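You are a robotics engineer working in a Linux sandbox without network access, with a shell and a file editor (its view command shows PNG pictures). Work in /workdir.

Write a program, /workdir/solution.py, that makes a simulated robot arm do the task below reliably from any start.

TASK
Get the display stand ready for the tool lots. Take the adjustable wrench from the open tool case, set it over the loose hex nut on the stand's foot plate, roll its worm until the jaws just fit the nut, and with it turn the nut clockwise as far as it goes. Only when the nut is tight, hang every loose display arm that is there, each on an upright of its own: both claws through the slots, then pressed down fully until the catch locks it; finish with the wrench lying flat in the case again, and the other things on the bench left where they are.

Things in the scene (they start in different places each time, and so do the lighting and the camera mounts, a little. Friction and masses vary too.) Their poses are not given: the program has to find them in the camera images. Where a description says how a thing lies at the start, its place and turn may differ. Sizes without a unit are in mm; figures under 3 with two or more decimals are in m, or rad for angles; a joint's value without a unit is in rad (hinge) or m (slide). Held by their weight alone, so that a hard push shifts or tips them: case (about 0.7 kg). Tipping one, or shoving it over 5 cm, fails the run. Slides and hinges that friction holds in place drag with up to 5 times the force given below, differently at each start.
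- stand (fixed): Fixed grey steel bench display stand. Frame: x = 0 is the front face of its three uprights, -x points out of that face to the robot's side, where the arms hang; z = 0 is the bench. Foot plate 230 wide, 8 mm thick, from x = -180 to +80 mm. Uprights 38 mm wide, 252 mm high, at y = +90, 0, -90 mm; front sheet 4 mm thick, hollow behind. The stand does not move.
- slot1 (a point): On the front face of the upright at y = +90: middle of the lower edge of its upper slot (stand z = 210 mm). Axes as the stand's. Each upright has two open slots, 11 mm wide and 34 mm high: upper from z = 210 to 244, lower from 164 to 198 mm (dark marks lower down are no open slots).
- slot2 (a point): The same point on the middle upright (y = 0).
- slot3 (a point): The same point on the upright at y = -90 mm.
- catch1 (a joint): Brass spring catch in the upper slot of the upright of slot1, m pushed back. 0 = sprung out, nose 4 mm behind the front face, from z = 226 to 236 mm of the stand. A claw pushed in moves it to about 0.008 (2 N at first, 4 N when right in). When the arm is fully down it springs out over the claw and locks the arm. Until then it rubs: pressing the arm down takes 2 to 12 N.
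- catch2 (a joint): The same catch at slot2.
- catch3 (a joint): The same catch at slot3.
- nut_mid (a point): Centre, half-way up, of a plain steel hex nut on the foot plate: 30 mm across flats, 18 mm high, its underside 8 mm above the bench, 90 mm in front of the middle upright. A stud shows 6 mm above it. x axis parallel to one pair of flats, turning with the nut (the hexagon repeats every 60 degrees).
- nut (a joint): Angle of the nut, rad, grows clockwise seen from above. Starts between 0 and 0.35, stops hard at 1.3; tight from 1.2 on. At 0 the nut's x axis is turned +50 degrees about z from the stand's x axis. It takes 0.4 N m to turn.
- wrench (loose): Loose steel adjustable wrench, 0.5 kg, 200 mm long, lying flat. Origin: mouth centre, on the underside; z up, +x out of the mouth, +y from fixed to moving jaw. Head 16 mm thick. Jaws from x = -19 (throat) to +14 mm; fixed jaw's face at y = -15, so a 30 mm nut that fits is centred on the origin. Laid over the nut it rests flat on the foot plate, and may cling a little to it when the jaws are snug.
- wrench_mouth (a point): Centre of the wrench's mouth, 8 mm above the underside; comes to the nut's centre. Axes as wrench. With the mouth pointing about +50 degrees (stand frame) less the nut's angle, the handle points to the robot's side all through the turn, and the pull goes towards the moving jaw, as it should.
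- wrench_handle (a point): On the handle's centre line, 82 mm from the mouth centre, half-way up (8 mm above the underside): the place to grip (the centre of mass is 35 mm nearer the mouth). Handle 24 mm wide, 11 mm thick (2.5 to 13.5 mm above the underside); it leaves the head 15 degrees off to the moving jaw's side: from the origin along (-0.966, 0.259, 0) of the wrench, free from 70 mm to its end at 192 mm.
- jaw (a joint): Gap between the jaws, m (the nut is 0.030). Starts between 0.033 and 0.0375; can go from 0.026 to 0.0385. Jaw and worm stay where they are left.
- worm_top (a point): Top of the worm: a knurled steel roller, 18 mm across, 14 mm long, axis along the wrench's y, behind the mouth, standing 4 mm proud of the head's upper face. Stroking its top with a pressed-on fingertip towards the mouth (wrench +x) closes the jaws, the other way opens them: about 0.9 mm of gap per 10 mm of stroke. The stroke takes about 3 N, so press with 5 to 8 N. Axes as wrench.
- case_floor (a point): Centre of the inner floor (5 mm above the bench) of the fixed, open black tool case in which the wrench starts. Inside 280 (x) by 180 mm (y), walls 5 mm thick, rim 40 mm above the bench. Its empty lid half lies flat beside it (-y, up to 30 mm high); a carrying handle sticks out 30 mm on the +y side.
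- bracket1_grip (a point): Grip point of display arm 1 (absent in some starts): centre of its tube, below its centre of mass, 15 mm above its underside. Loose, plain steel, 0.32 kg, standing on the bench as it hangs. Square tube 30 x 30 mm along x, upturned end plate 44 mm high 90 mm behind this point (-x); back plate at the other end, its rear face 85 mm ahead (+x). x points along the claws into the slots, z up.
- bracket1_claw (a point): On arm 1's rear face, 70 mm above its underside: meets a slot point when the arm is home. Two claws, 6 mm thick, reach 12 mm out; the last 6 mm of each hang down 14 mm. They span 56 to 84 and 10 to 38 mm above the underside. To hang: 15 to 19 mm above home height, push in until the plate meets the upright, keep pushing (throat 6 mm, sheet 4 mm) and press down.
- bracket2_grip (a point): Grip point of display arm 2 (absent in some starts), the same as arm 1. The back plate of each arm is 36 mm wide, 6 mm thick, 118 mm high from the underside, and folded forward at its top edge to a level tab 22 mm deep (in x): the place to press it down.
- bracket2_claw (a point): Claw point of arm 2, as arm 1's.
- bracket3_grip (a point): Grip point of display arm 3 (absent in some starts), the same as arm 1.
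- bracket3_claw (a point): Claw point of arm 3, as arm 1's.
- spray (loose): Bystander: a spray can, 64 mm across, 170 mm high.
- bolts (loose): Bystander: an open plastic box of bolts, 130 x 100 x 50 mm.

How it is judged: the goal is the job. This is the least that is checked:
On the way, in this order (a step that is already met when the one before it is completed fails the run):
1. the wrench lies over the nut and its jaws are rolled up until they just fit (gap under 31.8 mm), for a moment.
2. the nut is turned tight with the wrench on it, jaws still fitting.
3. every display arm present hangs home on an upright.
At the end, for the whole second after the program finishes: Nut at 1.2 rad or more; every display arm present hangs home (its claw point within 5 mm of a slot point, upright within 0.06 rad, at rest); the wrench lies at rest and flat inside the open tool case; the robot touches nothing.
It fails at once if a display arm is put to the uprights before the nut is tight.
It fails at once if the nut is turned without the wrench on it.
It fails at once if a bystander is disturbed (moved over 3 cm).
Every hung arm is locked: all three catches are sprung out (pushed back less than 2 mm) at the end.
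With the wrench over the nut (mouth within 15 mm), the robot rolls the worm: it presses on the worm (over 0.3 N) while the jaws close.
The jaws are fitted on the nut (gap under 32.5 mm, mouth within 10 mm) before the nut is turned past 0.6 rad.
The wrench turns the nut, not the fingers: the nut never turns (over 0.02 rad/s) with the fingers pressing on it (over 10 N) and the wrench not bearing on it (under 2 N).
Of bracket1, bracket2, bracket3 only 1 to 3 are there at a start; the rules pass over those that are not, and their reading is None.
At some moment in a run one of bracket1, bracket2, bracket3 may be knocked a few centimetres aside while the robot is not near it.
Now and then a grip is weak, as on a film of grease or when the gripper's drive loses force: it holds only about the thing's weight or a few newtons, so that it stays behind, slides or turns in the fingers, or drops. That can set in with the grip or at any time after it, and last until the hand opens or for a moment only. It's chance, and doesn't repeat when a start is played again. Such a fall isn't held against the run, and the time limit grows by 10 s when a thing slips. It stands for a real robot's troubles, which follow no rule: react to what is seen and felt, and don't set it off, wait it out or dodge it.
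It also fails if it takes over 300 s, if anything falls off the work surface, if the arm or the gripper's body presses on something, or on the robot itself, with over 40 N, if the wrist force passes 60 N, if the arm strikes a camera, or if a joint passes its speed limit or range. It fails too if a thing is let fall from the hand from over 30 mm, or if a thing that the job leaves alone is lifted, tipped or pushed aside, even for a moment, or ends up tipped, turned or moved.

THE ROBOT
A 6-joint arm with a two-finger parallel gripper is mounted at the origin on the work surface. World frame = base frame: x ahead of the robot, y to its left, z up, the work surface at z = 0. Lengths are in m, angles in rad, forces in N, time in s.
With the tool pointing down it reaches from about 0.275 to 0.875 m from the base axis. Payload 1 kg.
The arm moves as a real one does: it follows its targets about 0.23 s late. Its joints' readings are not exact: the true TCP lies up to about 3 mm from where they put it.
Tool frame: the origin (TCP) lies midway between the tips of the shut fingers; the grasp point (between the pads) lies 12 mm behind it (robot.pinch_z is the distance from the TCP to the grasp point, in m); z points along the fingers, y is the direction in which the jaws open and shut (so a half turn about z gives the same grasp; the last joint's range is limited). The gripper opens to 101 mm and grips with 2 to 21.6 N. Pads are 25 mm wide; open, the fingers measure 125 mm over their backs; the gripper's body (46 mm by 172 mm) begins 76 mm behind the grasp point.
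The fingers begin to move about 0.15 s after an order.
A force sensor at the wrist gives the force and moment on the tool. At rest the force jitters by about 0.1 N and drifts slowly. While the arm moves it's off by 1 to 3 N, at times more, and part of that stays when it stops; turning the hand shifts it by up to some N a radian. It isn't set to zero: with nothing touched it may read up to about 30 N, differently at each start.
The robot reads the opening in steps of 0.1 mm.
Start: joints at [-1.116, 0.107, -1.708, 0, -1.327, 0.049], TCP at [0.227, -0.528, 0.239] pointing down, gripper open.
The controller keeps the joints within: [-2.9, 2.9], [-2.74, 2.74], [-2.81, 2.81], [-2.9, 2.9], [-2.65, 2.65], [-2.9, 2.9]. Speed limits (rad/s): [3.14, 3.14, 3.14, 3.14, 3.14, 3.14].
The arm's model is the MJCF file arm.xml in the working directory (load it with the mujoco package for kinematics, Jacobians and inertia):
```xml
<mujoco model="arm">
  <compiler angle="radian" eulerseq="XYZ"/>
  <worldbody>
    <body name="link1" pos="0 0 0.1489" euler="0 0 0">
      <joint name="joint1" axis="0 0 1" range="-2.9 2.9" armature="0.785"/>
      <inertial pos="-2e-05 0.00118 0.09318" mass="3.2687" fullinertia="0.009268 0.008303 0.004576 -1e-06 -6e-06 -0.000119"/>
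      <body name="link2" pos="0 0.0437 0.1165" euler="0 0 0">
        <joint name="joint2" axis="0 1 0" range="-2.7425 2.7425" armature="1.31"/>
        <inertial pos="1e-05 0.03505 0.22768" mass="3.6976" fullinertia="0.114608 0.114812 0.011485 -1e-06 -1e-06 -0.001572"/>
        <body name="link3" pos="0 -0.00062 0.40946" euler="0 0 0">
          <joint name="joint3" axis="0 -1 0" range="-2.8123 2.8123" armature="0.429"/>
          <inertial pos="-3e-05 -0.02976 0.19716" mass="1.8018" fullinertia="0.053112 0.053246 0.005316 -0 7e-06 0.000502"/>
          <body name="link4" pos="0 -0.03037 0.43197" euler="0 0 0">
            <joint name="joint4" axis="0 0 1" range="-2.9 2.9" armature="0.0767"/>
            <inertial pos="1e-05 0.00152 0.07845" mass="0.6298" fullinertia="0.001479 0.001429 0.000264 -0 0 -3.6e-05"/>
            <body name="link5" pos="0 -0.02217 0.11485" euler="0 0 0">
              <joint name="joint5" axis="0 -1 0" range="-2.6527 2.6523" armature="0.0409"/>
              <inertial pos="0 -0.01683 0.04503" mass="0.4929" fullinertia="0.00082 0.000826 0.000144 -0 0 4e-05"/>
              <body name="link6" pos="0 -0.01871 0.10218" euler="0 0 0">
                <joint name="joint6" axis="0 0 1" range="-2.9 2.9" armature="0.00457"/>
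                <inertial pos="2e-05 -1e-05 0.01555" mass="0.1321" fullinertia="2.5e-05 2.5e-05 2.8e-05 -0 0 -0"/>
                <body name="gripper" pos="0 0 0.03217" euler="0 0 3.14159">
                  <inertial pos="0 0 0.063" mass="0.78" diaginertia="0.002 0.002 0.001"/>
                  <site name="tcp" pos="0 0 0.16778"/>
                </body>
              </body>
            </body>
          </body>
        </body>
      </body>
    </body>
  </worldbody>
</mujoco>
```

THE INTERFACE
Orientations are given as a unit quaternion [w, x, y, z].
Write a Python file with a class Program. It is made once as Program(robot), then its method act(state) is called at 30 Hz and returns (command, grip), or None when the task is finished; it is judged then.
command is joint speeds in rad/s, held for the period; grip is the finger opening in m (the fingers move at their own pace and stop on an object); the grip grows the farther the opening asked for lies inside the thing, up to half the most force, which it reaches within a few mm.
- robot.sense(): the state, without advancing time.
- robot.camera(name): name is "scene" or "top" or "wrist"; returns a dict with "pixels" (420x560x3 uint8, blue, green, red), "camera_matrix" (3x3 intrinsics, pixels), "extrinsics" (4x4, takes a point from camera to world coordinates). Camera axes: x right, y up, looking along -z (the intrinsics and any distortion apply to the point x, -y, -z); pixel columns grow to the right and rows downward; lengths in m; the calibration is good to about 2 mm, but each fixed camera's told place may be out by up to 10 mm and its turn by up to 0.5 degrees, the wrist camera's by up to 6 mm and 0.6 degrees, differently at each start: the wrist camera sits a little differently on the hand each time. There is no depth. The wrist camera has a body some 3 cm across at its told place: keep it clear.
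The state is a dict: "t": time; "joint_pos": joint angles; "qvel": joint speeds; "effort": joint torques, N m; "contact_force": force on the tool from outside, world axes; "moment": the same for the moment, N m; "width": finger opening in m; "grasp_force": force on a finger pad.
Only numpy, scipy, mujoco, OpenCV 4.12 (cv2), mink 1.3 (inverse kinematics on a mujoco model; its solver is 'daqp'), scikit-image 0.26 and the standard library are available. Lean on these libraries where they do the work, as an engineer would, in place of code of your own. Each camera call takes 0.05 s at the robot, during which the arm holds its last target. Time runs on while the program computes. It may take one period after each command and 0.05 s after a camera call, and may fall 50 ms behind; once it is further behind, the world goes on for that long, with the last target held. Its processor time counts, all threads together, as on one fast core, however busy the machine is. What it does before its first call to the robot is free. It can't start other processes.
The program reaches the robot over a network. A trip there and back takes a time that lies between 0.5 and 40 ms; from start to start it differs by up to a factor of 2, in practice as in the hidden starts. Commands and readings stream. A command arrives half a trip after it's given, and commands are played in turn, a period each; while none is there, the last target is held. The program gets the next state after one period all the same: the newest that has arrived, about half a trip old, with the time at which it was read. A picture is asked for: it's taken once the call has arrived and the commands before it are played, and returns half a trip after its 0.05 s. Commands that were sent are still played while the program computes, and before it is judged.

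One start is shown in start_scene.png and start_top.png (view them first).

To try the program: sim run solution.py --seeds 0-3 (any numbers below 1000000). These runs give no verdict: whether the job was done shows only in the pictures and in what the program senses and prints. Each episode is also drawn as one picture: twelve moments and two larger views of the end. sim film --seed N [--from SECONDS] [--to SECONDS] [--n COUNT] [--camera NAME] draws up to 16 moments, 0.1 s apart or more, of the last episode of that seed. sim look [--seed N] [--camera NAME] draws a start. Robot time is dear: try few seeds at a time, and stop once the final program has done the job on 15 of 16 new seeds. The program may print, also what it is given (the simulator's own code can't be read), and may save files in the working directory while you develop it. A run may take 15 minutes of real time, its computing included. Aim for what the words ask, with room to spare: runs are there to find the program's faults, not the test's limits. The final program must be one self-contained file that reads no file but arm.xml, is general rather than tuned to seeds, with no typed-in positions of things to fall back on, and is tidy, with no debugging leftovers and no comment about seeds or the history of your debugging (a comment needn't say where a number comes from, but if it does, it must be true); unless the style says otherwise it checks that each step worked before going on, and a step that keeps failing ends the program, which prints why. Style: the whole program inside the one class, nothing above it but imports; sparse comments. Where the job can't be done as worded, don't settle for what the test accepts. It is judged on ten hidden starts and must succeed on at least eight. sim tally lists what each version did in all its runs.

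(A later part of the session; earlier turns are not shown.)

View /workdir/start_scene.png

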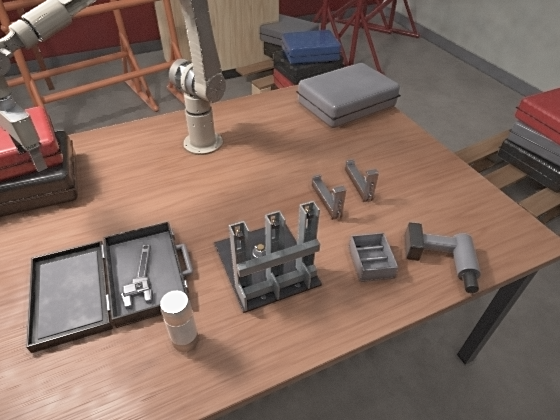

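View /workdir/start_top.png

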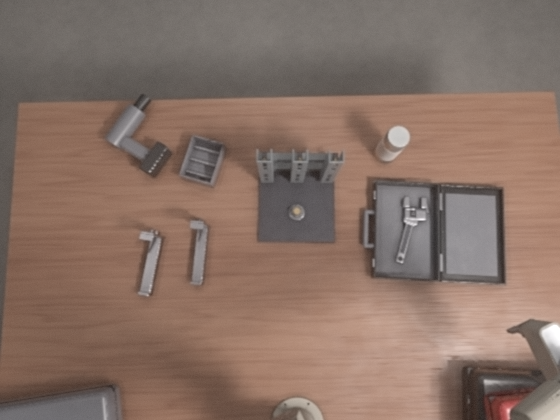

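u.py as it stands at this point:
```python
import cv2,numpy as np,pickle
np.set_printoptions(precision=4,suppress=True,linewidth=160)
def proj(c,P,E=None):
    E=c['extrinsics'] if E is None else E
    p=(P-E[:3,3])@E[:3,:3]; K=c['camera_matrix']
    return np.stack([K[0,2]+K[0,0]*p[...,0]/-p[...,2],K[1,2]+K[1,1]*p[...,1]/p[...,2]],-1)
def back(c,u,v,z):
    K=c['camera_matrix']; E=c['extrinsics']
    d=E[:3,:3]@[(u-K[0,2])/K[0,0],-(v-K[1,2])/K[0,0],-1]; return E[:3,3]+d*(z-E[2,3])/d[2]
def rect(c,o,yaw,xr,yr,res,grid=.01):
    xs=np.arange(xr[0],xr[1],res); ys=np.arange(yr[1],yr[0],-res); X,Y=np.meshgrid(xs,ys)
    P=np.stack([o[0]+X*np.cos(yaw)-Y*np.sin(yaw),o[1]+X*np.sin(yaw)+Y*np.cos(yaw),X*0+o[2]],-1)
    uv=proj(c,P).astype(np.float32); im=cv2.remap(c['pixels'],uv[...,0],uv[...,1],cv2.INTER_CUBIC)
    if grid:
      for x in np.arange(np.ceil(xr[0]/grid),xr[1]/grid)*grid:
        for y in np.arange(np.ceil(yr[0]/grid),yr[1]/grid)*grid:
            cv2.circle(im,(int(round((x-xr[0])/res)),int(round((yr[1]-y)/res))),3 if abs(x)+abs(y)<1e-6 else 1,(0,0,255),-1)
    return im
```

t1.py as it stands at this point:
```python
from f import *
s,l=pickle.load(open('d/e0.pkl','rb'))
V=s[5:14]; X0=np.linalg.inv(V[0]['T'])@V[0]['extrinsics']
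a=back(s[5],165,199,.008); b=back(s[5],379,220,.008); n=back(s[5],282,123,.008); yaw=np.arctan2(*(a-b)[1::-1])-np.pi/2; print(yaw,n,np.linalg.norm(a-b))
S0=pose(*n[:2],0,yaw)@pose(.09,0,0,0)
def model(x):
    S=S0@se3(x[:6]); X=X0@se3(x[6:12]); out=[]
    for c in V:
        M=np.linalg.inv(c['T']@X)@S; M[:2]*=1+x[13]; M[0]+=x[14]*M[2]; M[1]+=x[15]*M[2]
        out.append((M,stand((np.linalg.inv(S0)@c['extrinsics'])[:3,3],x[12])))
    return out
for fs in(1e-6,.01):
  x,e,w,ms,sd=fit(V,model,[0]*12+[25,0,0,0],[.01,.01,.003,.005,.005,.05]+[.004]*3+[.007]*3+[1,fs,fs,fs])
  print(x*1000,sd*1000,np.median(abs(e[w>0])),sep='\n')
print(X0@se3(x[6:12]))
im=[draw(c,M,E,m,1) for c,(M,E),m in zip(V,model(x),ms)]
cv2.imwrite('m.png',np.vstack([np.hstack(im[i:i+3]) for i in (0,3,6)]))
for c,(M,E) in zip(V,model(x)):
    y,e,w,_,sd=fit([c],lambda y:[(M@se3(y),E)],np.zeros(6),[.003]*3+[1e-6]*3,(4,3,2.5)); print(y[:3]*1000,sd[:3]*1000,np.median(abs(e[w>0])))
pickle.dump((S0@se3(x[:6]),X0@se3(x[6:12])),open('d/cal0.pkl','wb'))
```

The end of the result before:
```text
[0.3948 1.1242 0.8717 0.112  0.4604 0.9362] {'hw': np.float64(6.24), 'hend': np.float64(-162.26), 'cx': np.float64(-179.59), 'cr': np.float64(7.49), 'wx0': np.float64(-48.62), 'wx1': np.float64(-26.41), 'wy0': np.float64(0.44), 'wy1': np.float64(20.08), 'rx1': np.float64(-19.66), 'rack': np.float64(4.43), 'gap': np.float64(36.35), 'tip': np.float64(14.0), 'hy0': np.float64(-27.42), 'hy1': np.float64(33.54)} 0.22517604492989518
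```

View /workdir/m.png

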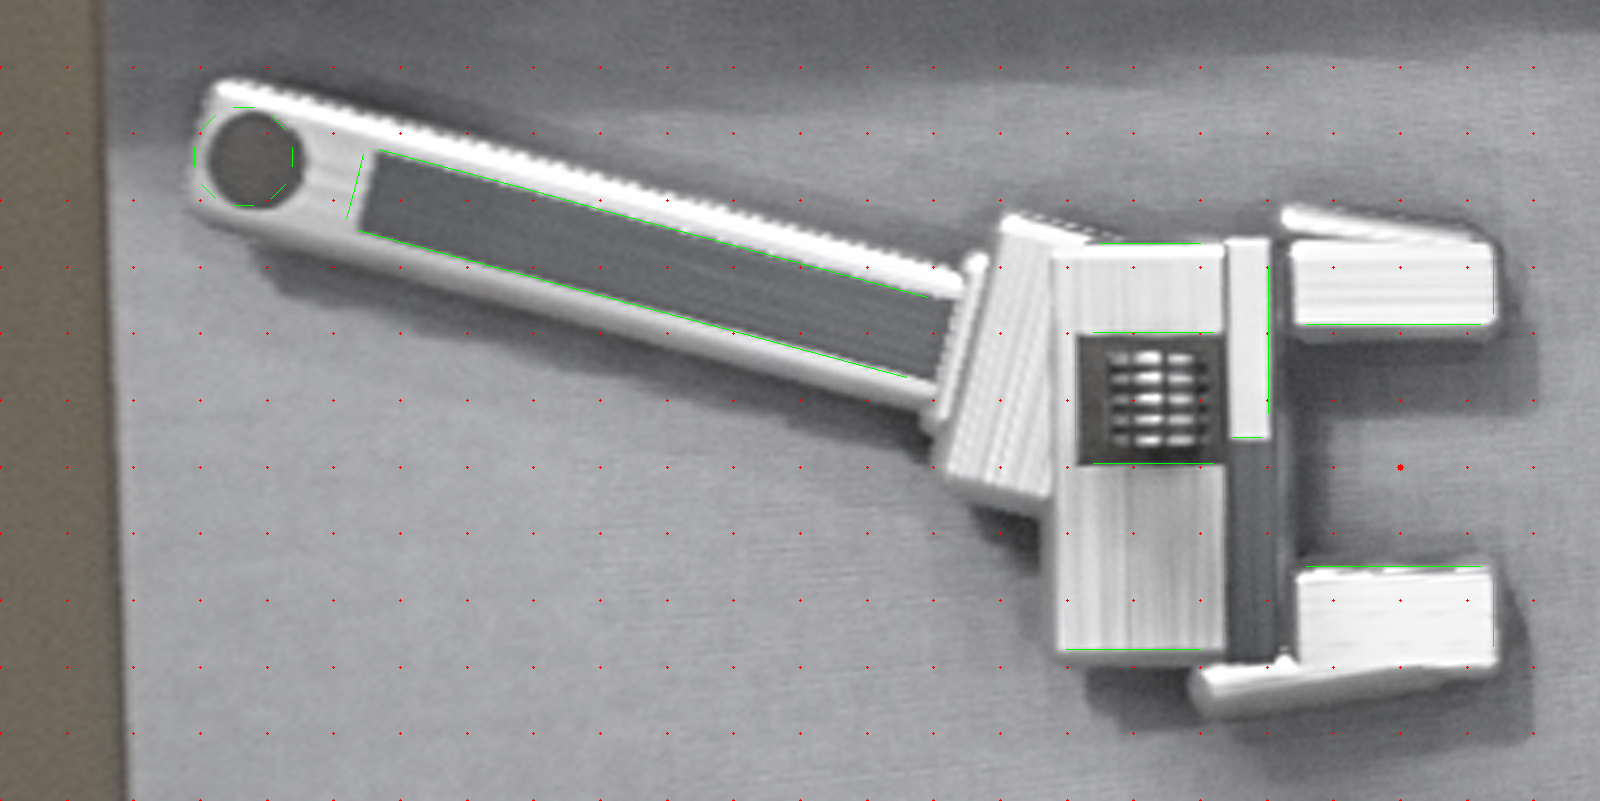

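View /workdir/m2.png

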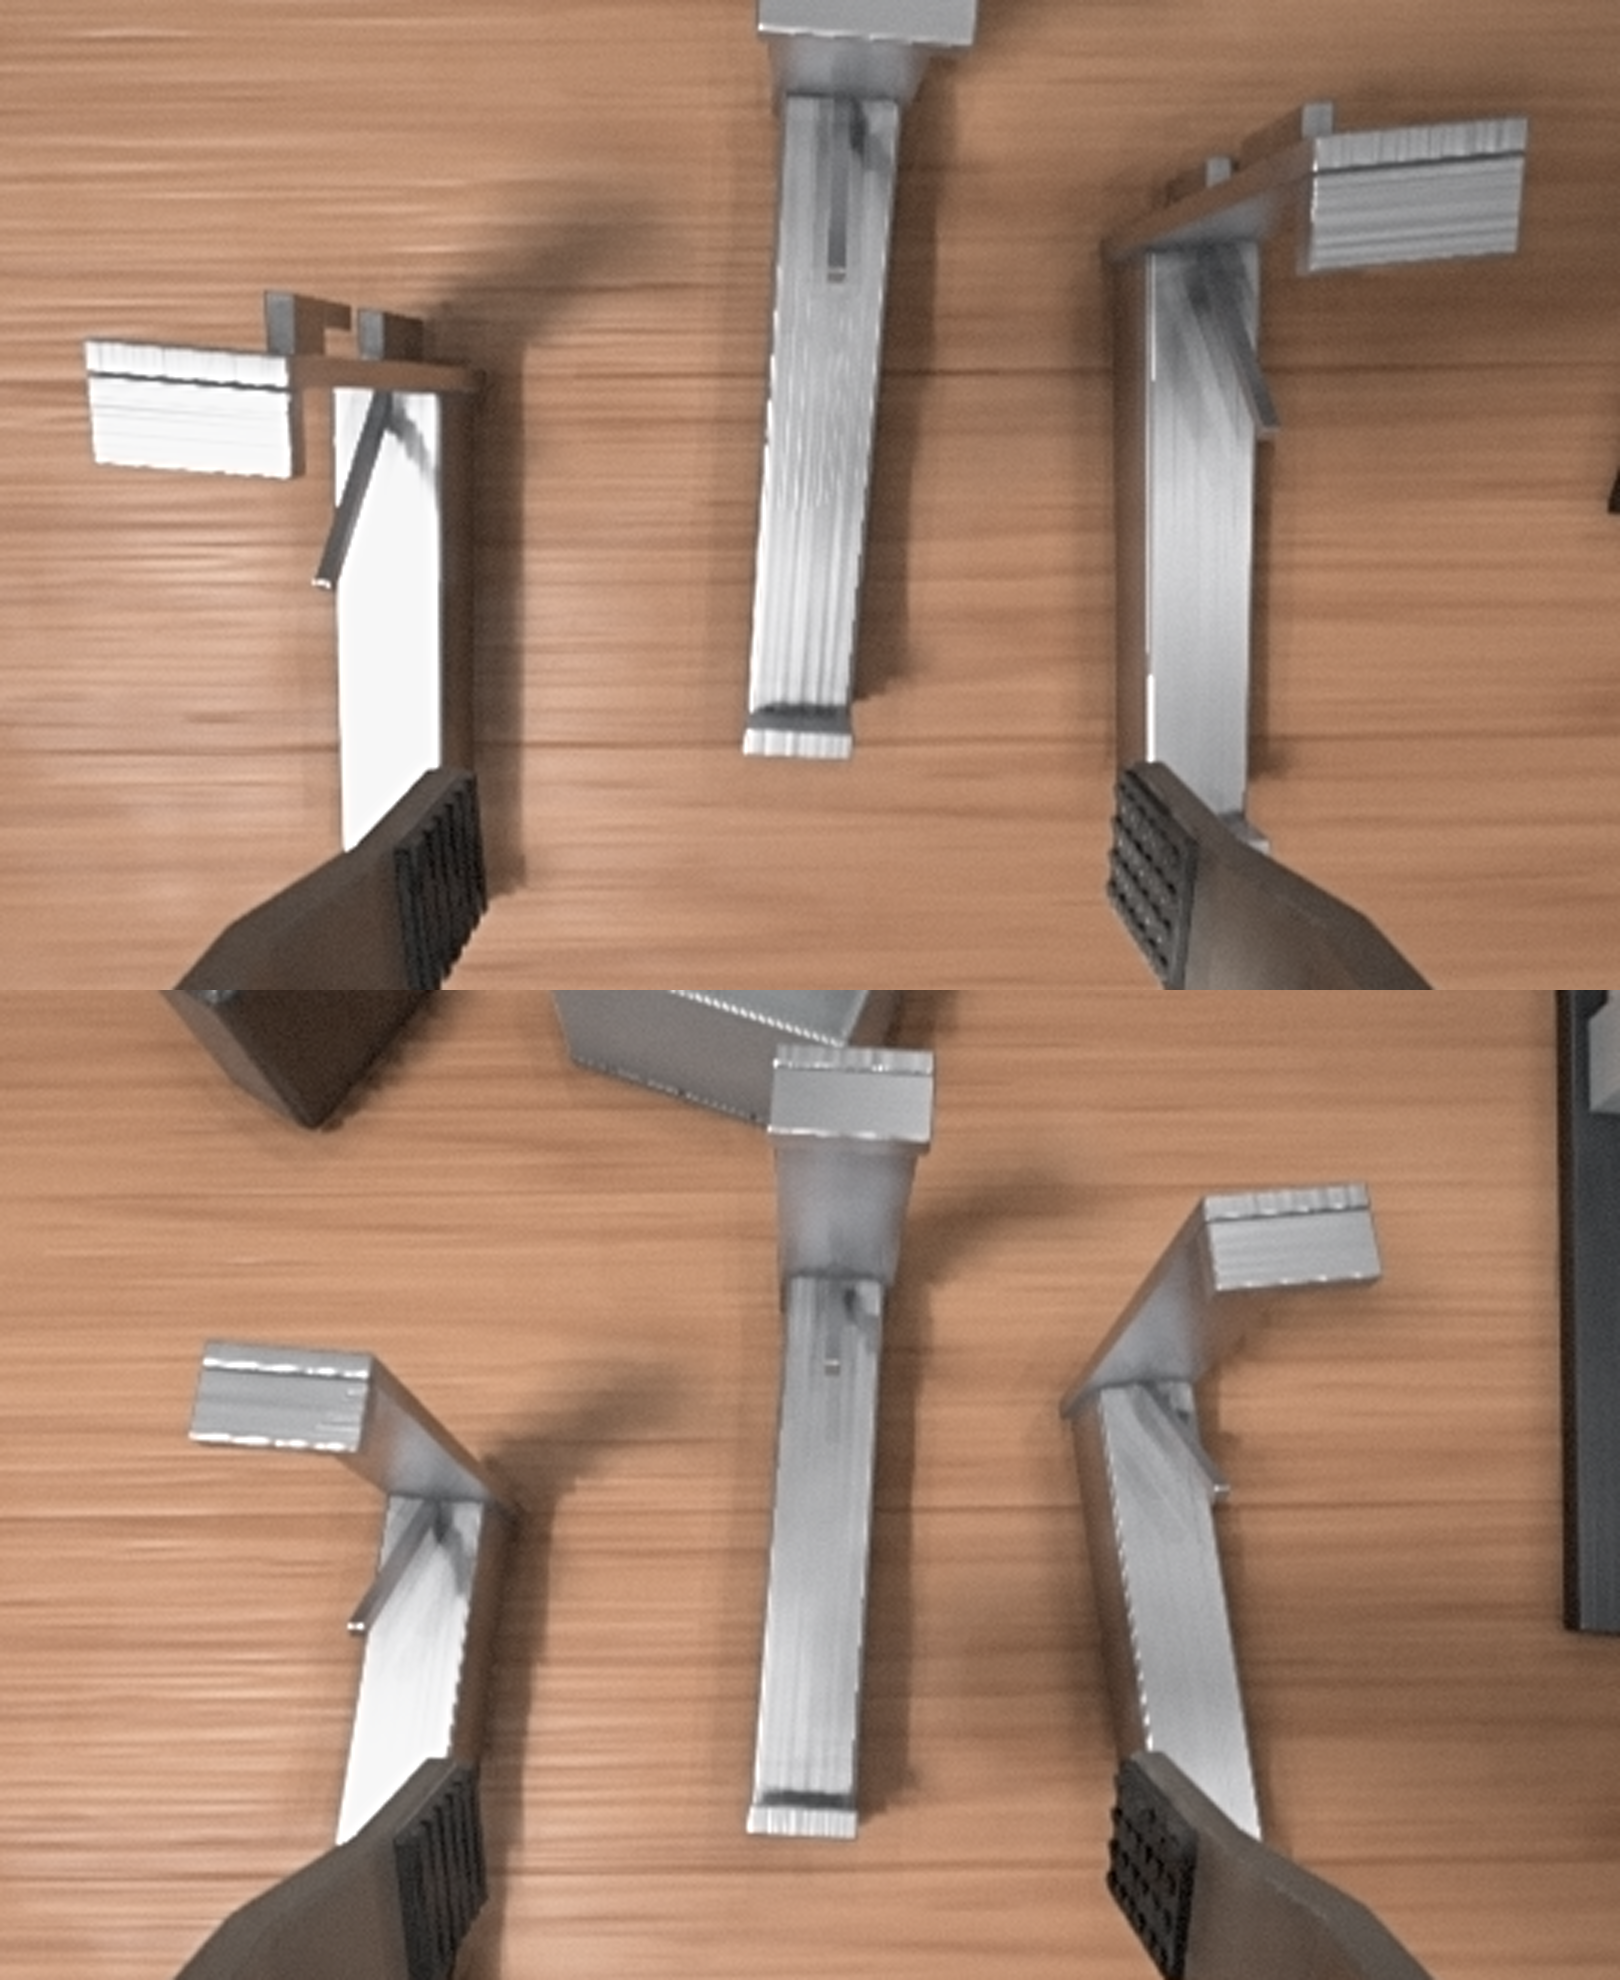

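```bash
cd /workdir; cat > solution.py <<'E'
import cv2
import mujoco
import numpy as np


class Program:
    """Poses are 4x4 matrices in m; the shape models are written in mm."""

    DT = 1 / 30
    UP = np.array([0, 0, 1.0])
    HANDLE = np.radians(-15)

    class Failed(Exception):
        pass

    class Retry(Exception):
        pass

    def __init__(self, robot):
        cv2.setNumThreads(1)
        self.model = mujoco.MjModel.from_xml_path("arm.xml")
        self.data = mujoco.MjData(self.model)
        self.robot = robot
        self.state = robot.sense()
        self.q = np.array(self.state["joint_pos"])
        self.target = self.fk(self.q)
        self.grip = 0.1
        self.zero = np.zeros(3)
        self.gap = 0.035
        self.steps = self.job()

    def act(self, state):
        self.state = state
        try:
            return next(self.steps), self.grip
        except StopIteration:
            return None
        except (self.Failed, self.Retry) as why:
            self.say(f"stopped: {why}")
            return None

    def say(self, text):
        print(f"{self.state['t']:5.1f} s  {text}")

    # ---- geometry

    @staticmethod
    def se3(v):
        T = np.eye(4)
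        T[:3, :3] = cv2.Rodrigues(np.array(v[3:6], float))[0]
        T[:3, 3] = v[:3]
        return T

    def at(self, x=0.0, y=0.0, z=0.0, yaw=0.0, pitch=0.0):
        return self.se3([x, y, z, 0, 0, yaw]) @ self.se3([0, 0, 0, 0, pitch, 0])

    def hand(self, x=0.0, y=0.0, z=0.0, yaw=0.0, pitch=0.0):
        """Tool pointing down, camera on the +x side."""
        return self.at(x, y, z, yaw, pitch) @ np.diag([1.0, -1, -1, 1])

    @staticmethod
    def yaw(T):
        return np.arctan2(T[1, 0], T[0, 0])

    def level(self, T):
        return self.at(*T[:3, 3], self.yaw(T))

    @staticmethod
    def shifted(T, d):
        T = T.copy()
        T[:3, 3] += d
        return T

    @staticmethod
    def between(A, B):
        return np.r_[B[:3, 3] - A[:3, 3], cv2.Rodrigues(B[:3, :3] @ A[:3, :3].T)[0].ravel()]

    def fk(self, q):
        self.data.qpos[:] = q
        mujoco.mj_kinematics(self.model, self.data)
        T = np.eye(4)
        T[:3, :3] = self.data.site_xmat[0].reshape(3, 3)
        T[:3, 3] = self.data.site_xpos[0]
        return T

    def tool(self):
        return self.fk(self.state["joint_pos"])

    # ---- motion

    def step(self, T):
        q, J = self.q.copy(), np.zeros((6, 6))
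        for _ in range(3):
            error = self.between(self.fk(q), T)
            mujoco.mj_comPos(self.model, self.data)
            mujoco.mj_jacSite(self.model, self.data, J[:3], J[3:], 0)
            q += np.linalg.solve(J.T @ J + 1e-6 * np.eye(6), J.T @ error)
        limit = self.model.jnt_range[:, 1] - 0.03
        speed = (np.clip(q, -limit, limit) - self.q) / self.DT
        speed /= max(1, np.abs(speed).max() / 2.2)
        self.q += speed * self.DT
        self.target = T
        yield speed

    def wait(self, seconds):
        for _ in range(round(seconds / self.DT)):
            yield from self.step(self.target)

    def move(self, T, speed=0.25, settle=0.0):
        A = self.target
        d = self.between(A, T)
        length = max(np.linalg.norm(d[:3]), 0.22 * np.linalg.norm(d[3:]))
        n = int(max(length / speed, 0.25 + 1.2 * np.sqrt(length)) / self.DT)
        for u in np.arange(1, n + 1) / n:
            P = self.se3(d * u ** 3 * (10 - 15 * u + 6 * u * u))
            P[:3, :3] = P[:3, :3] @ A[:3, :3]
            yield from self.step(self.shifted(P, A[:3, 3]))
        yield from self.wait(settle)

    def rise(self, z, speed=0.25, settle=0.0):
        yield from self.move(self.shifted(self.target, self.UP * max(0, z - self.target[2, 3])), speed, settle)

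    def fingers(self, opening):
        self.grip = opening
        widths = []
        while len(widths) < 12 or (np.ptp(widths[-6:]) > 3e-4 and len(widths) < 75):
            widths.append(self.state["width"])
            yield from self.wait(self.DT)

    def tare(self):
        readings = []
        for _ in range(6):
            yield from self.wait(self.DT)
            readings.append(self.state["contact_force"])
        self.zero = np.mean(readings, 0)

    def force(self):
        return self.state["contact_force"] - self.zero

    def probe(self, direction, reach, limit, speed=0.01):
        """Advance until the force against the motion reaches the limit; tell whether it did."""
        for _ in range(int(reach / speed / self.DT)):
            yield from self.step(self.shifted(self.target, direction * speed * self.DT))
            if -self.force() @ direction > limit:
                lead = (self.target - self.tool())[:3, 3] @ direction
                yield from self.step(self.shifted(self.target, -direction * min(max(lead, 0), 0.23 * speed)))
                return True
        return False

    # ---- shape models: rows of (start, end, polarity), polarity +1 if brighter on the left

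    @staticmethod
    def path(points, polarity=0, step=12.0):
        rows = []
        for a, b in zip(points[:-1], points[1:]):
            p = np.linspace(a, b, max(1, round(np.linalg.norm(np.subtract(a, b)) / step)) + 1) / 1000
            rows.append(np.c_[p[:-1], p[1:], np.full(len(p) - 1, polarity)])
        return np.vstack(rows)

    @staticmethod
    def circle(x, y, radius, n=16):
        return [(x + radius * np.cos(a), y + radius * np.sin(a)) for a in np.linspace(0, 2 * np.pi, n + 1)]

    @staticmethod
    def box(x0, x1, y0, y1):
        return [(x0, y0), (x1, y0), (x1, y1), (x0, y1), (x0, y0)]

    def flat(self, points, z, polarity=0, step=12.0):
        return self.path([(x, y, z) for x, y in points], polarity, step)

    def on_handle(self, points):
        return np.array(points) @ self.at(yaw=self.HANDLE)[:2, :2].T

    def stand_edges(self, eye):
        rows = [self.flat([(-180, -115), (-180, 115)], 8 * (eye[0] > -0.18)),
                self.flat(self.circle(-90, 0, 24.6), 8.3)]
        for side in (-1, 1):
            rows.append(self.flat([(-180, 115 * side), (-15, 115 * side)], 8 * (eye[1] * side < 0.115)))
        for y in (-90, 0, 90):
            rows.append(self.path([(0, y - 19, 250), (0, y - 19, 8), (0, y + 19, 8), (0, y + 19, 250)], 0, 20))
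            for z in (164, 210):
                rows.append(self.path([(0, y - 5.5, z), (0, y - 5.5, z + 34), (0, y + 5.5, z + 34),
                                       (0, y + 5.5, z)], 0, 17))
        return np.vstack(rows)

    def wrench_edges(self):
        """The edges, and a mask of those that travel with the moving jaw (drawn for a 30 mm gap)."""
        fixed = np.vstack([
            self.flat(self.on_handle([(-74, 6.25), (-160.3, 6.25), (-160.3, -6.25), (-74, -6.25)]), 13.7, -1),
            self.flat(self.on_handle(self.circle(-178, 0, 7.7, 8)), 13.7, -1),
            self.flat([(-27, 20), (-48.5, 20), (-48.5, 0.4), (-27, 0.4)], 16, -1, 6),
            self.flat([(-26.3, -26), (-26.3, -4)], 16, 1, 6),
            self.flat([(-14, -15.3), (13.8, -15.3), (13.8, -27)], 16, 0, 7),
            self.flat([(-50, -27.6), (-30, -27.6)], 16, 0, 7),
            self.flat([(-46, 33.6), (-30, 33.6)], 16, 0, 8)])
        moving = np.vstack([
            self.flat([(-25.3, -1), (-20.3, -1)], 16, 1, 1.7),
            self.flat([(-19.6, 1), (-19.6, 26)], 16, 1, 8),
            self.flat([(13.8, 17), (13.8, 26)], 16, 0, 5)])
        return np.vstack([fixed, moving]), np.arange(len(fixed) + len(moving)) >= len(fixed)

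    def arm_edges(self):
        """Origin on the underside, below the grip point."""
        return np.vstack([self.flat([(-82, 15), (50, 15)], 30), self.flat([(-82, -15), (50, -15)], 30),
                          self.flat(self.box(63, 85, -18, 18), 118, 0, 7),
                          self.flat([(-90, -15), (-90, 15)], 44, 0, 7)])

    # ---- vision

    def shoot(self, name="wrist"):
        shot = self.robot.camera(name)
        view = {"image": shot["pixels"].astype(np.float32), "K": shot["camera_matrix"],
                "pose": shot["extrinsics"], "free": np.ones(shot["pixels"].shape[:2], np.uint8)}
        if name == "wrist":
            view["tool"] = shot["extrinsics"] @ np.linalg.inv(self.told_mount)
            view["pose"] = view["tool"] @ self.mount
            view["free"][388:] = 0
            half = self.state["width"] / 2
            for side in (-1, 1):
                corners = np.array([(x, side * (half + y), z) for x in (-0.013, 0.013) for y, z in
                                    ((-0.001, 0.001), (0.007, 0.001), (0.015, -0.03), (0, -0.07), (0.018, -0.07))])
                outline = self.project(view, np.linalg.inv(self.mount), corners)
                cv2.fillConvexPoly(view["free"], cv2.convexHull(outline.astype(np.int32)), 0)
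        return view

    @staticmethod
    def project(view, M, points):
        p, K = points @ M[:3, :3].T + M[:3, 3], view["K"]
        depth = np.maximum(-p[..., 2], 0.005)
        return np.stack([K[0, 2] + K[0, 0] * p[..., 0] / depth, K[1, 2] - K[1, 1] * p[..., 1] / depth], -1)

    @staticmethod
    def grey(image):
        return image.mean(2)

    @staticmethod
    def unwooden(image):
        redness = (image[..., 2] - image[..., 0]) / (image[..., 2] + 10)
        return 100 * np.clip((0.3 - redness) / 0.2, 0, 1)

    def scan(self, view, channel, shapes, z, centre, span, yaws, res, count=1, spacing=0.04):
        """Best (score, pose) matches of a flat pattern of (polygon, shade) that lies at height z."""
        radius = int(max(np.linalg.norm(p, axis=1).max() for p, _ in shapes) / 1000 / res) + 2
        nx, ny = (np.array(span) / res).astype(int) + radius
        gx, gy = np.meshgrid(np.arange(-nx, nx + 1) * res + centre[0], np.arange(-ny, ny + 1) * res + centre[1])
        uv = self.project(view, np.linalg.inv(view["pose"]), np.stack([gx, gy, np.full_like(gx, z)], -1))
        plan = cv2.remap(channel(view["image"]).astype(np.float32), uv.astype(np.float32), None,
                         cv2.INTER_LINEAR, borderMode=cv2.BORDER_REPLICATE)
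        scores = []
        for yaw in yaws:
            pattern = np.full((2 * radius + 1,) * 2, -1, np.float32)
            for polygon, shade in shapes:
                corners = np.array(polygon) @ self.at(yaw=yaw)[:2, :2].T / 1000 / res + radius
                cv2.fillPoly(pattern, [np.round(corners * 16).astype(np.int32)], shade, shift=4)
            mask = (pattern >= 0).astype(np.float32)
            n = mask.sum()
            pattern = (pattern - (pattern * mask).sum() / n) * mask
            product, total, square = (cv2.matchTemplate(a, b, cv2.TM_CCORR) for a, b in
                                      ((plan, pattern), (plan, mask), (plan * plan, mask)))
            scores.append(product / np.linalg.norm(pattern) / np.sqrt(np.maximum(square - total ** 2 / n, 0) + 50 * n))
        best, turn = np.max(scores, 0), np.argmax(scores, 0)
        gx, gy = gx[radius:-radius, radius:-radius], gy[radius:-radius, radius:-radius]
        found = []
        for _ in range(count):
            i = np.unravel_index(best.argmax(), best.shape)
            found.append((float(best[i]), self.at(gx[i], gy[i], 0, yaws[turn[i]])))
            best[np.hypot(gx - gx[i], gy - gy[i]) < spacing] = -1
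        return found

    def match(self, view, M, edges, reach):
        """For each model edge: nearby image edge point, normal, strength, and whether it is in view."""
        a, b = self.project(view, M, edges[:, :3]), self.project(view, M, edges[:, 3:6])
        mid, along = (a + b) / 2, b - a
        length = np.linalg.norm(along, axis=1) + 1e-9
        normal = np.c_[along[:, 1], -along[:, 0]] / length[:, None]
        s = np.arange(-reach - 1, reach + 1.01, 0.5)
        grid = (mid[:, None, None] + normal[:, None, None] * s[:, None]
                + along[:, None, None] * np.linspace(-0.4, 0.4, 7)[:, None, None])
        profile = cv2.remap(view["image"], grid.reshape(-1, len(s), 2).astype(np.float32), None, cv2.INTER_LINEAR,
                            borderMode=cv2.BORDER_REPLICATE).reshape(len(edges), 7, len(s), 3).mean(1)
        slope, s = profile[:, 2:] - profile[:, :-2], s[1:-1]
        G = np.where(edges[:, 6:] == 0, np.linalg.norm(slope, axis=2) / 1.7, slope.mean(2) * edges[:, 6:])
        inner = G[:, 1:-1]
        peaks = ((inner >= G[:, :-2]) & (inner > G[:, 2:])) * inner * np.exp(-(s[1:-1] / reach) ** 2)
        i, k = np.arange(len(edges)), peaks.argmax(1) + 1
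        curve = np.minimum(G[i, k - 1] - 2 * G[i, k] + G[i, k + 1], -1e-6)
        offset = s[k] + np.clip(0.25 * (G[i, k - 1] - G[i, k + 1]) / curve, -0.5, 0.5)
        inside = np.clip(mid, 3, np.array(view["free"].shape[::-1]) - 4)
        seen = (inside == mid).all(1) & (length > 1.5) & (view["free"][tuple(inside.astype(int).T[::-1])] > 0)
        strength = seen * (peaks.max(1) > 3) * np.clip(G[i, k] / 15, 0, 1)
        return mid + normal * offset[:, None], normal, strength, seen

    def fit(self, views, model, sigma, reaches=(10, 6, 4, 3, 2.5)):
        """Robust edge fit. model(x) gives (camera-from-object pose, edges) per view; x has the prior N(0, sigma).
        Returns x and the share of the visible edges that were found in place."""
        sigma = np.array(sigma)
        x = np.zeros(len(sigma))

        def residuals(x):
            return np.concatenate([((self.project(v, M, (e[:, :3] + e[:, 3:6]) / 2) - m[0]) * m[1]).sum(1)
                                   for v, (M, e), m in zip(views, model(x * sigma), matches)])

        for reach in reaches:
            matches = [self.match(v, M, e, reach) for v, (M, e) in zip(views, model(x * sigma))]
            strength = np.concatenate([m[2] for m in matches])
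            r = residuals(x)
            J = np.array([(residuals(x + d) - r) / 1e-3 for d in 1e-3 * np.eye(len(x))]).T
            dx = np.zeros(len(x))
            for _ in range(5):
                w = strength / (1 + ((r + J @ dx) * 5 / reach) ** 2)
                dx = -np.linalg.solve(J.T @ (J * w[:, None]) + np.eye(len(x)), J.T @ (w * r) + x)
            x += dx
        good = (np.abs(r + J @ dx) < 0.4 * reach) & (strength > 0.3)
        return x * sigma, good.sum() / max(15, sum(m[3].sum() for m in matches))

    def locate(self, view, guess, edges, sigma, reaches=(10, 6, 4, 3, 2.5)):
        M = np.linalg.inv(view["pose"]) @ guess
        x, quality = self.fit([view], lambda x: [(M @ self.se3(x), edges)], sigma, reaches)
        return guess @ self.se3(x), quality

    def locate_wrench(self, view, guess, tilt=0.004, reaches=(10, 6, 4, 3, 2.5, 2.5)):
        edges, moving = self.wrench_edges()
        slide = np.outer(moving, [0, 1, 0, 0, 1, 0, 0])
        M = np.linalg.inv(view["pose"]) @ guess
        x, quality = self.fit([view], lambda x: [(M @ self.se3(x), edges + slide * (self.gap - 0.03 + x[6]))],
                              [0.005, 0.005, 0.001 + 0.1 * tilt, tilt / 2, tilt, 0.06, 0.003], reaches)
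        if quality > 0.6:
            self.gap += x[6]
        return guess @ self.se3(x), quality

    def wrench_pattern(self):
        return [(self.on_handle(self.box(-196, -60, -17, 17)), 0.5), (self.box(-56, 19, -35, 38), 0.5),
                (self.on_handle(self.box(-191, -50, -11, 11)), 1), (self.box(-52, -26, -28, 34), 1),
                (self.box(-16, 14, -29, -15), 1), (self.box(-16, 14, 20, 33), 1), (self.box(-26, -19, 4, 34), 1),
                (self.on_handle(self.box(-160, -72, -6, 6)), 0.2), (self.on_handle(self.circle(-178, 0, 7)), 0.2),
                (self.box(-48, -26, 1, 20), 0.2), (self.box(-26, -17, -28, 3), 0.2)]

    def arm_pattern(self):
        return [(self.box(-105, 60, -30, 30), 0), (self.box(-90, 79, -15, 15), 1)]

    def nut_angle(self, views, lowest):
        """Angle of the nut, within the sixth of a turn that begins at the given one."""
        outline = self.flat(self.circle(0, 0, 17.0, 6), 26, 0, 9)
        angles = lowest + np.arange(0, np.pi / 3, 0.01)
        scores = np.zeros(len(angles))
        for view in views:
            slopes = [cv2.Sobel(self.grey(view["image"]), cv2.CV_32F, *d) for d in ((1, 0), (0, 1))]
            for i, angle in enumerate(angles):
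                M = np.linalg.inv(view["pose"]) @ self.stand @ self.at(-0.09, yaw=np.radians(50) - angle)
                a, b = self.project(view, M, outline[:, :3]), self.project(view, M, outline[:, 3:6])
                normal = (b - a)[:, ::-1] * [1, -1] / np.linalg.norm(b - a, axis=1)[:, None]
                grid = (a[:, None, None] + (b - a)[:, None, None] * np.linspace(0, 1, 10)[:, None]
                        + normal[:, None, None] * np.array([-0.7, 0, 0.7])[:, None, None])
                gx, gy = (cv2.remap(s, grid.reshape(len(a), -1, 2).astype(np.float32), None, cv2.INTER_LINEAR)
                          for s in slopes)
                across = (gx * normal[:, :1] + gy * normal[:, 1:]).reshape(len(a), 3, 10).mean(2)
                scores[i] += np.sqrt(np.abs(across).max(1)).sum()
        return angles[np.convolve(np.r_[scores[-3:], scores, scores[:3]], np.hanning(7), "valid").argmax()]

    # ---- the job

    def job(self):
        yield from self.survey()
        yield from self.calibrate()
        yield from self.set_wrench()
        yield from self.fit_jaws()
        yield from self.tighten()
        yield from self.stow_wrench()
        for y in (-0.09, 0, 0.09)[3 - len(self.arms):]:
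            yield from self.hang_arm(y)
        self.say("done")

    def survey(self):
        self.told_mount = self.mount = np.linalg.inv(self.tool()) @ self.robot.camera("wrist")["extrinsics"]
        top = self.shoot("top")
        bench = dict(centre=(0.55, 0), span=(0.25, 0.6))
        plate = [(self.box(-115, 70, -135, 135), 0), (self.box(-90, 70, -115, 115), 1), (self.circle(0, 0, 8), 0)]
        score, nut = self.scan(top, self.unwooden, plate, 0.008, yaws=np.arange(-0.5, 0.5, 0.04), res=0.004, **bench)[0]
        self.stand = nut @ self.at(0.09)
        self.say(f"stand {score:.2f} {nut[:2, 3]} {self.yaw(nut):.2f}")
        score, self.wrench = self.scan(top, self.grey, self.wrench_pattern(), 0.02,
                                       yaws=np.arange(-0.8, 0.8, 0.06), res=0.003, **bench)[0]
        self.wrench[2, 3] = 0.005
        self.say(f"wrench {score:.2f} {self.wrench[:2, 3]} {self.yaw(self.wrench):.2f}")
        rim = [(self.box(-145, 145, -95, 95), 0), (self.box(-130, 130, -80, 80), 1)]
        score, self.case = self.scan(top, self.grey, rim, 0.03, (self.wrench @ self.at(-0.085, 0.015))[:2, 3], (0.06, 0.06),
                                     self.yaw(self.wrench) + np.arange(-0.6, 0.6, 0.04), 0.003)[0]
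        self.say(f"case {score:.2f} {self.case[:2, 3]} {self.yaw(self.case):.2f}")
        found = self.scan(top, self.unwooden, self.arm_pattern(), 0.03, yaws=np.arange(-0.7, 0.7, 0.06),
                          res=0.004, count=6, spacing=0.05, **bench)
        for s, p in found:
            self.say(f"arm {s:.2f} {p[:2, 3]} {self.yaw(p):.2f}")
        self.arms = [p for s, p in found if s > 0.7][:3]
        yield from self.wait(self.DT)

    def calibrate(self):
        """Find the stand and the camera's true place on the hand together, from several views."""
        yield from self.rise(0.28)
        views = []
        for place in ((-0.17, 0, 0.25, 0, 0), (-0.13, 0, 0.2, 0, -0.8), (-0.15, 0, 0.12, 0, 0),
                      (-0.14, 0.04, 0.06, -0.8, 0), (-0.14, -0.04, 0.06, 0.8, 0)):
            yield from self.move(self.stand @ self.hand(*place), settle=0.6)
            views.append(self.shoot())
        plate = [(self.box(-110, 70, -130, 130), 0), (self.box(-90, 70, -115, 115), 1), (self.circle(0, 0, 9), 0)]
        _, nut = self.scan(views[0], self.unwooden, plate, 0.008, (self.stand @ self.at(-0.09))[:2, 3], (0.03, 0.03),
                           self.yaw(self.stand) + np.arange(-0.1, 0.1, 0.02), 0.002)[0]
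        guess = nut @ self.at(0.09)
        edges = [self.stand_edges((np.linalg.inv(guess) @ v["pose"])[:3, 3]) for v in views]
        x, quality = self.fit(views, lambda x: [(np.linalg.inv(v["pose"] @ self.se3(x[6:])) @ guess @ self.se3(x), e)
                                                for v, e in zip(views, edges)],
                              [0.01, 0.01, 0.003, 0.004, 0.004, 0.05] + [0.004] * 3 + [0.007] * 3,
                              (18, 14, 10, 6, 4, 3, 2.5, 2.5))
        if quality < 0.5:
            raise self.Failed("the stand does not match its model")
        self.stand, self.mount = guess @ self.se3(x), self.mount @ self.se3(x[6:])
        for view in views:
            view["pose"] = view["tool"] @ self.mount
        self.nut = self.nut_angle(views[2:], -0.35)
        self.say(f"calibrated {quality:.2f} {x * 1000} nut {self.nut:.2f}")
        yield from self.wait(0.3)
        self.q = np.array(self.state["joint_pos"])
        self.target = self.fk(self.q)

    def handle(self, wrench, z, along=0.084):
        return self.level(wrench) @ self.at(yaw=self.HANDLE) @ self.hand(-along, 0, z)

    def see_wrench(self):
        yield from self.move(self.handle(self.wrench, 0.06, 0.1), settle=0.6)
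        view = self.shoot()
        score, guess = self.scan(view, self.grey, self.wrench_pattern(), self.wrench[2, 3] + 0.015, self.wrench[:2, 3],
                                 (0.03, 0.03), self.yaw(self.wrench) + np.arange(-0.21, 0.22, 0.03), 0.0015)[0]
        guess[2, 3] = self.wrench[2, 3]
        self.wrench, quality = self.locate_wrench(view, guess)
        self.say(f"wrench {score:.2f} {quality:.2f} {self.wrench[:3, 3]} gap {self.gap * 1000:.2f}")
        if quality < 0.6:
            raise self.Retry("the wrench is not where it was expected")

    def grasp_wrench(self):
        self.grip = 0.05
        yield from self.move(self.handle(self.wrench, 0.007), settle=0.5)
        yield from self.tare()
        touched = yield from self.probe(-self.UP, 0.014, 3, 0.008)
        self.say(f"floor {touched} {self.tool()[2, 3] - self.wrench[2, 3]:.4f}")
        yield from self.move(self.shifted(self.target, 0.001 * self.UP))
        yield from self.fingers(0)
        self.say(f"grip {self.state['width']:.4f} {self.state['grasp_force']:.1f}")
        self.held = np.linalg.inv(self.tool()) @ self.wrench

    def see_held_wrench(self):
        view = self.shoot()
        wrench, quality = self.locate_wrench(view, view["tool"] @ self.held, 0.08)
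        self.held = np.linalg.inv(view["tool"]) @ wrench
        self.say(f"held {quality:.2f} {self.held[:3, 3]} pitch {wrench[2, 0]:.3f} roll {wrench[2, 1]:.3f} gap {self.gap * 1000:.2f}")
        return wrench

    def set_wrench(self):
        yield from self.rise(0.1)
        yield from self.move(self.handle(self.wrench, 0.1, 0.1))
        yield from self.see_wrench()
        yield from self.grasp_wrench()
        yield from self.rise(0.065, 0.1, 0.4)
        self.see_held_wrench()

        def over_nut(z):
            return (self.level(self.stand @ self.at(-0.09, 0, z)) @ self.at(yaw=np.radians(50) - self.nut)
                    @ self.at(-0.002, (0.03 - self.gap) / 2) @ np.linalg.inv(self.held))

        yield from self.move(over_nut(0.06), 0.2)
        yield from self.move(over_nut(0.032), settle=0.6)
        self.see_held_wrench()
        yield from self.move(over_nut(0.03), settle=0.4)
        yield from self.tare()
        yield from self.probe(-self.UP, 0.03, 4)
        yield from self.wait(0.3)
        self.wrench = self.see_held_wrench()
        self.say(f"on nut {(np.linalg.inv(self.stand) @ self.wrench)[:3, 3]}")
        yield from self.fingers(0.05)
        yield from self.rise(0.045)

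    def fit_jaws(self):
        self.grip = 0
        self.wrench = self.level(self.wrench)
        self.wrench[2, 3] = (self.stand @ self.at(-0.09, 0, 0.008))[2, 3]
        yield from self.move(self.wrench @ self.hand(-0.046, 0.01, 0.035), settle=0.6)
        clear = 0.026
        for _ in range(8):
            yield from self.move(self.level(self.wrench) @ self.hand(-0.046, 0.01, clear), settle=0.5)
            before = self.gap
            self.wrench, quality = self.locate_wrench(self.shoot(), self.wrench, reaches=(6, 4, 3, 2.5))
            self.say(f"gap {self.gap * 1000:.2f} {quality:.2f} {(np.linalg.inv(self.stand) @ self.wrench)[:3, 3]} {self.yaw(self.wrench):.3f}")
            if self.gap < 0.032 and abs(before - self.gap) < 1e-4:
                break
            yield from self.tare()
            yield from self.probe(-self.UP, 0.012, 3, 0.006)
            clear = self.tool()[2, 3] - self.wrench[2, 3] + 0.004
            ahead = self.level(self.wrench)[:3, 0]
            for i in range(15 + 45):
                dz = np.clip((self.force()[2] - 7) * 3e-4, -0.004, 0.004)
                yield from self.step(self.shifted(self.target, (self.UP * dz + ahead * 0.012 * (i >= 15)) * self.DT))
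            yield from self.wait(0.2)
            yield from self.rise(self.wrench[2, 3] + clear + 0.001)
        yield from self.rise(0.05)

    def tighten(self):
        self.grip = 0.05
        yield from self.see_wrench()
        yield from self.grasp_wrench()
        yield from self.tare()
        centre = self.level(self.stand @ self.at(-0.09))
        start = self.target
        turned = 0
        while turned < 1.45 - self.nut:
            arm = self.tool()[:3, 3] - centre[:3, 3]
            radial = np.r_[arm[:2], 0] / np.linalg.norm(arm[:2])
            pull = self.force() @ np.cross(self.UP, radial)
            if pull > 30 or (turned > 1.15 - self.nut and pull > drag + 10):
                break
            if turned < 1.15 - self.nut:
                drag = pull
            rate = 0.25 if 0.1 < turned < 1.1 - self.nut else 0.08
            turned += rate * self.DT
            T = centre @ self.at(yaw=-rate * self.DT) @ np.linalg.inv(centre) @ self.target
            give = radial * (self.force() @ radial) + self.UP * self.force()[2]
            yield from self.step(self.shifted(T, np.clip(give * 2e-4, -0.003, 0.003) * self.DT))
        self.say(f"turned {turned:.2f} drag {drag:.1f} pull {pull:.1f}")
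        wrench = self.see_held_wrench()
        self.say(f"angle {np.radians(50) + self.yaw(self.stand) - self.yaw(wrench):.3f}")
        for _ in range(45):
            if self.force() @ np.cross(self.UP, radial) < 3:
                break
            yield from self.step(centre @ self.at(yaw=0.06 * self.DT) @ np.linalg.inv(centre) @ self.target)
        yield from self.wait(0.3)

    def stow_wrench(self):
        yield from self.rise(0.04, 0.03)
        yield from self.rise(0.065, 0.1, 0.5)
        self.see_held_wrench()

        def in_case(z):
            return self.case @ self.at(0.085, -0.005, z, 0.15) @ np.linalg.inv(self.held)

        yield from self.move(in_case(0.065), 0.2)
        yield from self.move(in_case(0.014), 0.1, 0.5)
        self.see_held_wrench()
        yield from self.tare()
        yield from self.probe(-self.UP, 0.02, 4)
        yield from self.wait(0.3)
        self.wrench = self.level(self.tool() @ self.held)
        yield from self.fingers(0.05)
        yield from self.see_wrench()
        yield from self.rise(0.1)
        yield from self.move(self.stand @ self.hand(-0.15, 0, 0.1))
        yield from self.move(self.stand @ self.hand(-0.15, 0, 0.05), settle=0.6)
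        self.say(f"nut {self.nut_angle([self.shoot()], 0.5):.2f}")

    def hang_arm(self, y):
        arm = self.arms.pop(int(np.argmin([a[0, 3] for a in self.arms])))
        yield from self.rise(0.2)
        self.grip = 0.055
        yield from self.move(arm @ self.hand(-0.02, 0, 0.2), settle=0.6)
        view = self.shoot()
        score, guess = self.scan(view, self.unwooden, self.arm_pattern(), 0.03, arm[:2, 3], (0.04, 0.04),
                                 self.yaw(arm) + np.arange(-0.3, 0.3, 0.03), 0.002)[0]
        sigma = [0.008, 0.004, 0.002, 0.004, 0.004, 0.05]
        arm, quality = self.locate(view, guess, self.arm_edges(), sigma, (16, 10, 6, 4, 3, 2.5))
        self.say(f"arm {score:.2f} {quality:.2f} {arm[:3, 3]}")
        yield from self.move(self.level(arm) @ self.hand(0, 0, 0.08), settle=0.6)
        arm, quality = self.locate(self.shoot(), arm, self.arm_edges(), sigma)
        self.say(f"arm {quality:.2f} {arm[:3, 3]}")
        yield from self.move(self.level(arm) @ self.hand(0, 0, 0.008), 0.1, settle=0.5)
        yield from self.tare()
        touched = yield from self.probe(-self.UP, 0.014, 3, 0.008)
        self.say(f"floor {touched} {self.tool()[2, 3] - arm[2, 3]:.4f}")
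        arm[2, 3] = self.tool()[2, 3]
        yield from self.move(self.shifted(self.target, 0.003 * self.UP))
        yield from self.fingers(0)
        self.say(f"grip {self.state['width']:.4f} {self.state['grasp_force']:.1f}")
        self.held = np.linalg.inv(self.tool()) @ self.level(arm)
        self.held[1, 3] = 0
        self.shoot()
        yield from self.rise(0.16, 0.15, 0.4)
        self.shoot()

        def before(x, y):
            return self.stand @ self.at(-0.085 - x, y, 0.1565) @ np.linalg.inv(self.held)

        yield from self.move(before(0.05, 0.15), 0.2)
        yield from self.move(before(0.03, y), 0.2)
        yield from self.move(before(0.017, y), settle=0.7)
        self.shoot()
        yield from self.tare()
        ahead = self.stand[:3, 0]
        yield from self.probe(ahead, 0.025, 9, 0.008)
        yield from self.wait(0.3)
        self.say(f"in {(np.linalg.inv(self.stand) @ self.tool() @ self.held)[:3, 3]} {self.force()}")
        self.shoot()
        for i in range(70):
            dx = np.clip((8 + self.force() @ ahead) * 3e-4, -0.004, 0.004)
            yield from self.step(self.shifted(self.target, (ahead * dx - self.UP * 0.008) * self.DT))
            if self.force()[2] > 14:
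                break
        yield from self.wait(0.3)
        self.say(f"down {(np.linalg.inv(self.stand) @ self.tool() @ self.held)[:3, 3]} {self.force()}")
        self.shoot()
        yield from self.fingers(0.055)
        self.shoot()
        yield from self.rise(0.29, settle=0.5)
        self.shoot()
        self.grip = 0
        yield from self.move(self.stand @ self.hand(-0.013, y, 0.285), settle=0.6)
        yield from self.tare()
        yield from self.probe(-self.UP, 0.035, 22)
        yield from self.wait(0.3)
        self.say(f"pressed {(np.linalg.inv(self.stand) @ self.tool())[:3, 3]} {self.force()}")
        yield from self.rise(0.29)
        self.grip = 0.055
        yield from self.move(self.stand @ self.hand(-0.1, y, 0.3), settle=0.5)
        self.shoot()
E
cat > harness.py <<'E'

Base = Program
import pickle, os, traceback, time
np.set_printoptions(precision=4, suppress=True, linewidth=150)
class Program(Base):
    def __init__(s, robot):
        s.log=[]; s.shots=[]; s.text=[]; s.fits=[]
        super().__init__(robot)
        s.key='%d'%abs(s.state['contact_force']@[1e3,1e5,1e7])
        print('key',s.key)
    def shoot(s,name='wrist'):
        v=super().shoot(name); v['t']=s.state['t']; v['name']=name; s.shots.append(v); return v
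    def fit(s,views,model,*a,**k):
        x,q=super().fit(views,model,*a,**k)
        for v,me in zip(views,model(x)): v.setdefault('fits',[]).append((q,me))
        return x,q
    def act(s,st):
        try: r=super().act(st)
        except Exception: print(traceback.format_exc()); r=None
        s.log.append(np.r_[st['t'],s.target[:3,3],s.tool()[:3,3],s.force(),st['moment'],st['width'],st['grasp_force'],s.grip,s.yaw(s.target),st['contact_force']])
        if r is None:
            for v in s.shots: v['image']=v['image'].astype(np.uint8)
            pickle.dump(dict(log=np.array(s.log),shots=s.shots,stand=getattr(s,'stand',None),mount=s.mount),open(f'd/r{s.key}.pkl','wb'))
        return r
E
cat > go.sh <<'E'
#!/bin/bash
cat solution.py harness.py $2 > dev.py
sim run dev.py --seeds $1 > last.txt; cat last.txt
awk '/^seed [0-9]+: /{s=$2; sub(":","",s)} /^ *key /{system("mv d/r"$2".pkl d/s"s".pkl")}' last.txt
E
chmod +x go.sh
cat > v.py <<'E'
import sys; from u import *
from solution import Program as P
def load(s): return pickle.load(open(f'd/s{s}.pkl','rb'))
def show(v,z=1):
    im=v['image'].copy(); cs,_=cv2.findContours(v['free'],cv2.RETR_LIST,cv2.CHAIN_APPROX_SIMPLE); cv2.drawContours(im,cs,-1,(255,0,0),1)
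    im=cv2.resize(im,None,fx=z,fy=z,interpolation=cv2.INTER_CUBIC); t='%.1f'%v['t']
    if v.get('fits'):
        q,(M,E)=max(v['fits'],key=lambda f:f[0]); t+=' q%.2f'%q
        f=lambda p:tuple(int(x) for x in np.clip((p+.5)*z*16-8,-1e6,1e6))
        for a,b in zip(P.project(v,M,E[:,:3]),P.project(v,M,E[:,3:6])): cv2.line(im,f(a),f(b),(0,255,0),1,cv2.LINE_AA,4)
    cv2.putText(im,t,(5,20),0,.7,(0,255,255),2); return im
def sheet(ims,n=3,name='m.png'):
    ims=ims+[ims[0]*0]*(-len(ims)%n); cv2.imwrite(name,np.vstack([np.hstack(ims[i:i+n]) for i in range(0,len(ims),n)]))
if __name__=='__main__':
    D=load(sys.argv[2]); a,b=float(sys.argv[3]),float(sys.argv[4])
    if sys.argv[1]=='i':
        ims=[show(v) for v in D['shots'] if a<=v['t']<=b]; sheet(ims,3 if len(ims)<13 else 4)
    else:
        L=D['log']; L=L[(L[:,0]>=a)&(L[:,0]<=b)][::int(sys.argv[5])]
        for r in L: print('%.2f tgt %.1f %.1f %.1f err %.1f %.1f %.1f F %.1f %.1f %.1f M %.2f %.2f %.2f w %.1f g %.1f yaw %.2f'%(r[0],*r[1:4]*1e3,*(r[4:7]-r[1:4])*1e3,*r[7:13],r[13]*1e3,r[14],r[16]))
E
cat > t3.py <<'E'
from u import *
from solution import Program
s,l=pickle.load(open('d/e0.pkl','rb'))
class R:
    def sense(_): return l[0][0]
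    def camera(_,n): return s[0] if n=='top' else s[2]
import time
p=Program(R()); t=time.time(); list(p.survey()); print(time.time()-t)
p.stand,p.mount=pickle.load(open('d/cal0.pkl','rb'))
V=[dict(image=c['pixels'].astype(np.float32),K=c['camera_matrix'],pose=c['T']@p.mount) for c in s[6:11]]
print([p.nut_angle([v],-.35) for v in V],p.nut_angle(V,-.35))
E
python t3.py
```

```text
  0.0 s  stand 0.94 [ 0.586 -0.072] -0.10
  0.0 s  wrench 0.52 [ 0.589 -0.342] -0.02
  0.0 s  case 0.62 [ 0.5043 -0.3373] 0.06
  0.0 s  arm 0.93 [0.506 0.188] 0.08
  0.0 s  arm 0.92 [0.538 0.292] -0.10
  0.0 s  arm 0.90 [0.47  0.416] -0.10
  0.0 s  arm 0.73 [0.418 0.42 ] -0.10
  0.0 s  arm 0.67 [0.486 0.296] -0.10
  0.0 s  arm 0.67 [0.454 0.184] 0.02
1.7176074981689453
[np.float64(0.030000000000000027), np.float64(0.050000000000000044), np.float64(0.020000000000000018), np.float64(0.040000000000000036), np.float64(0.050000000000000044)] 0.040000000000000036
```

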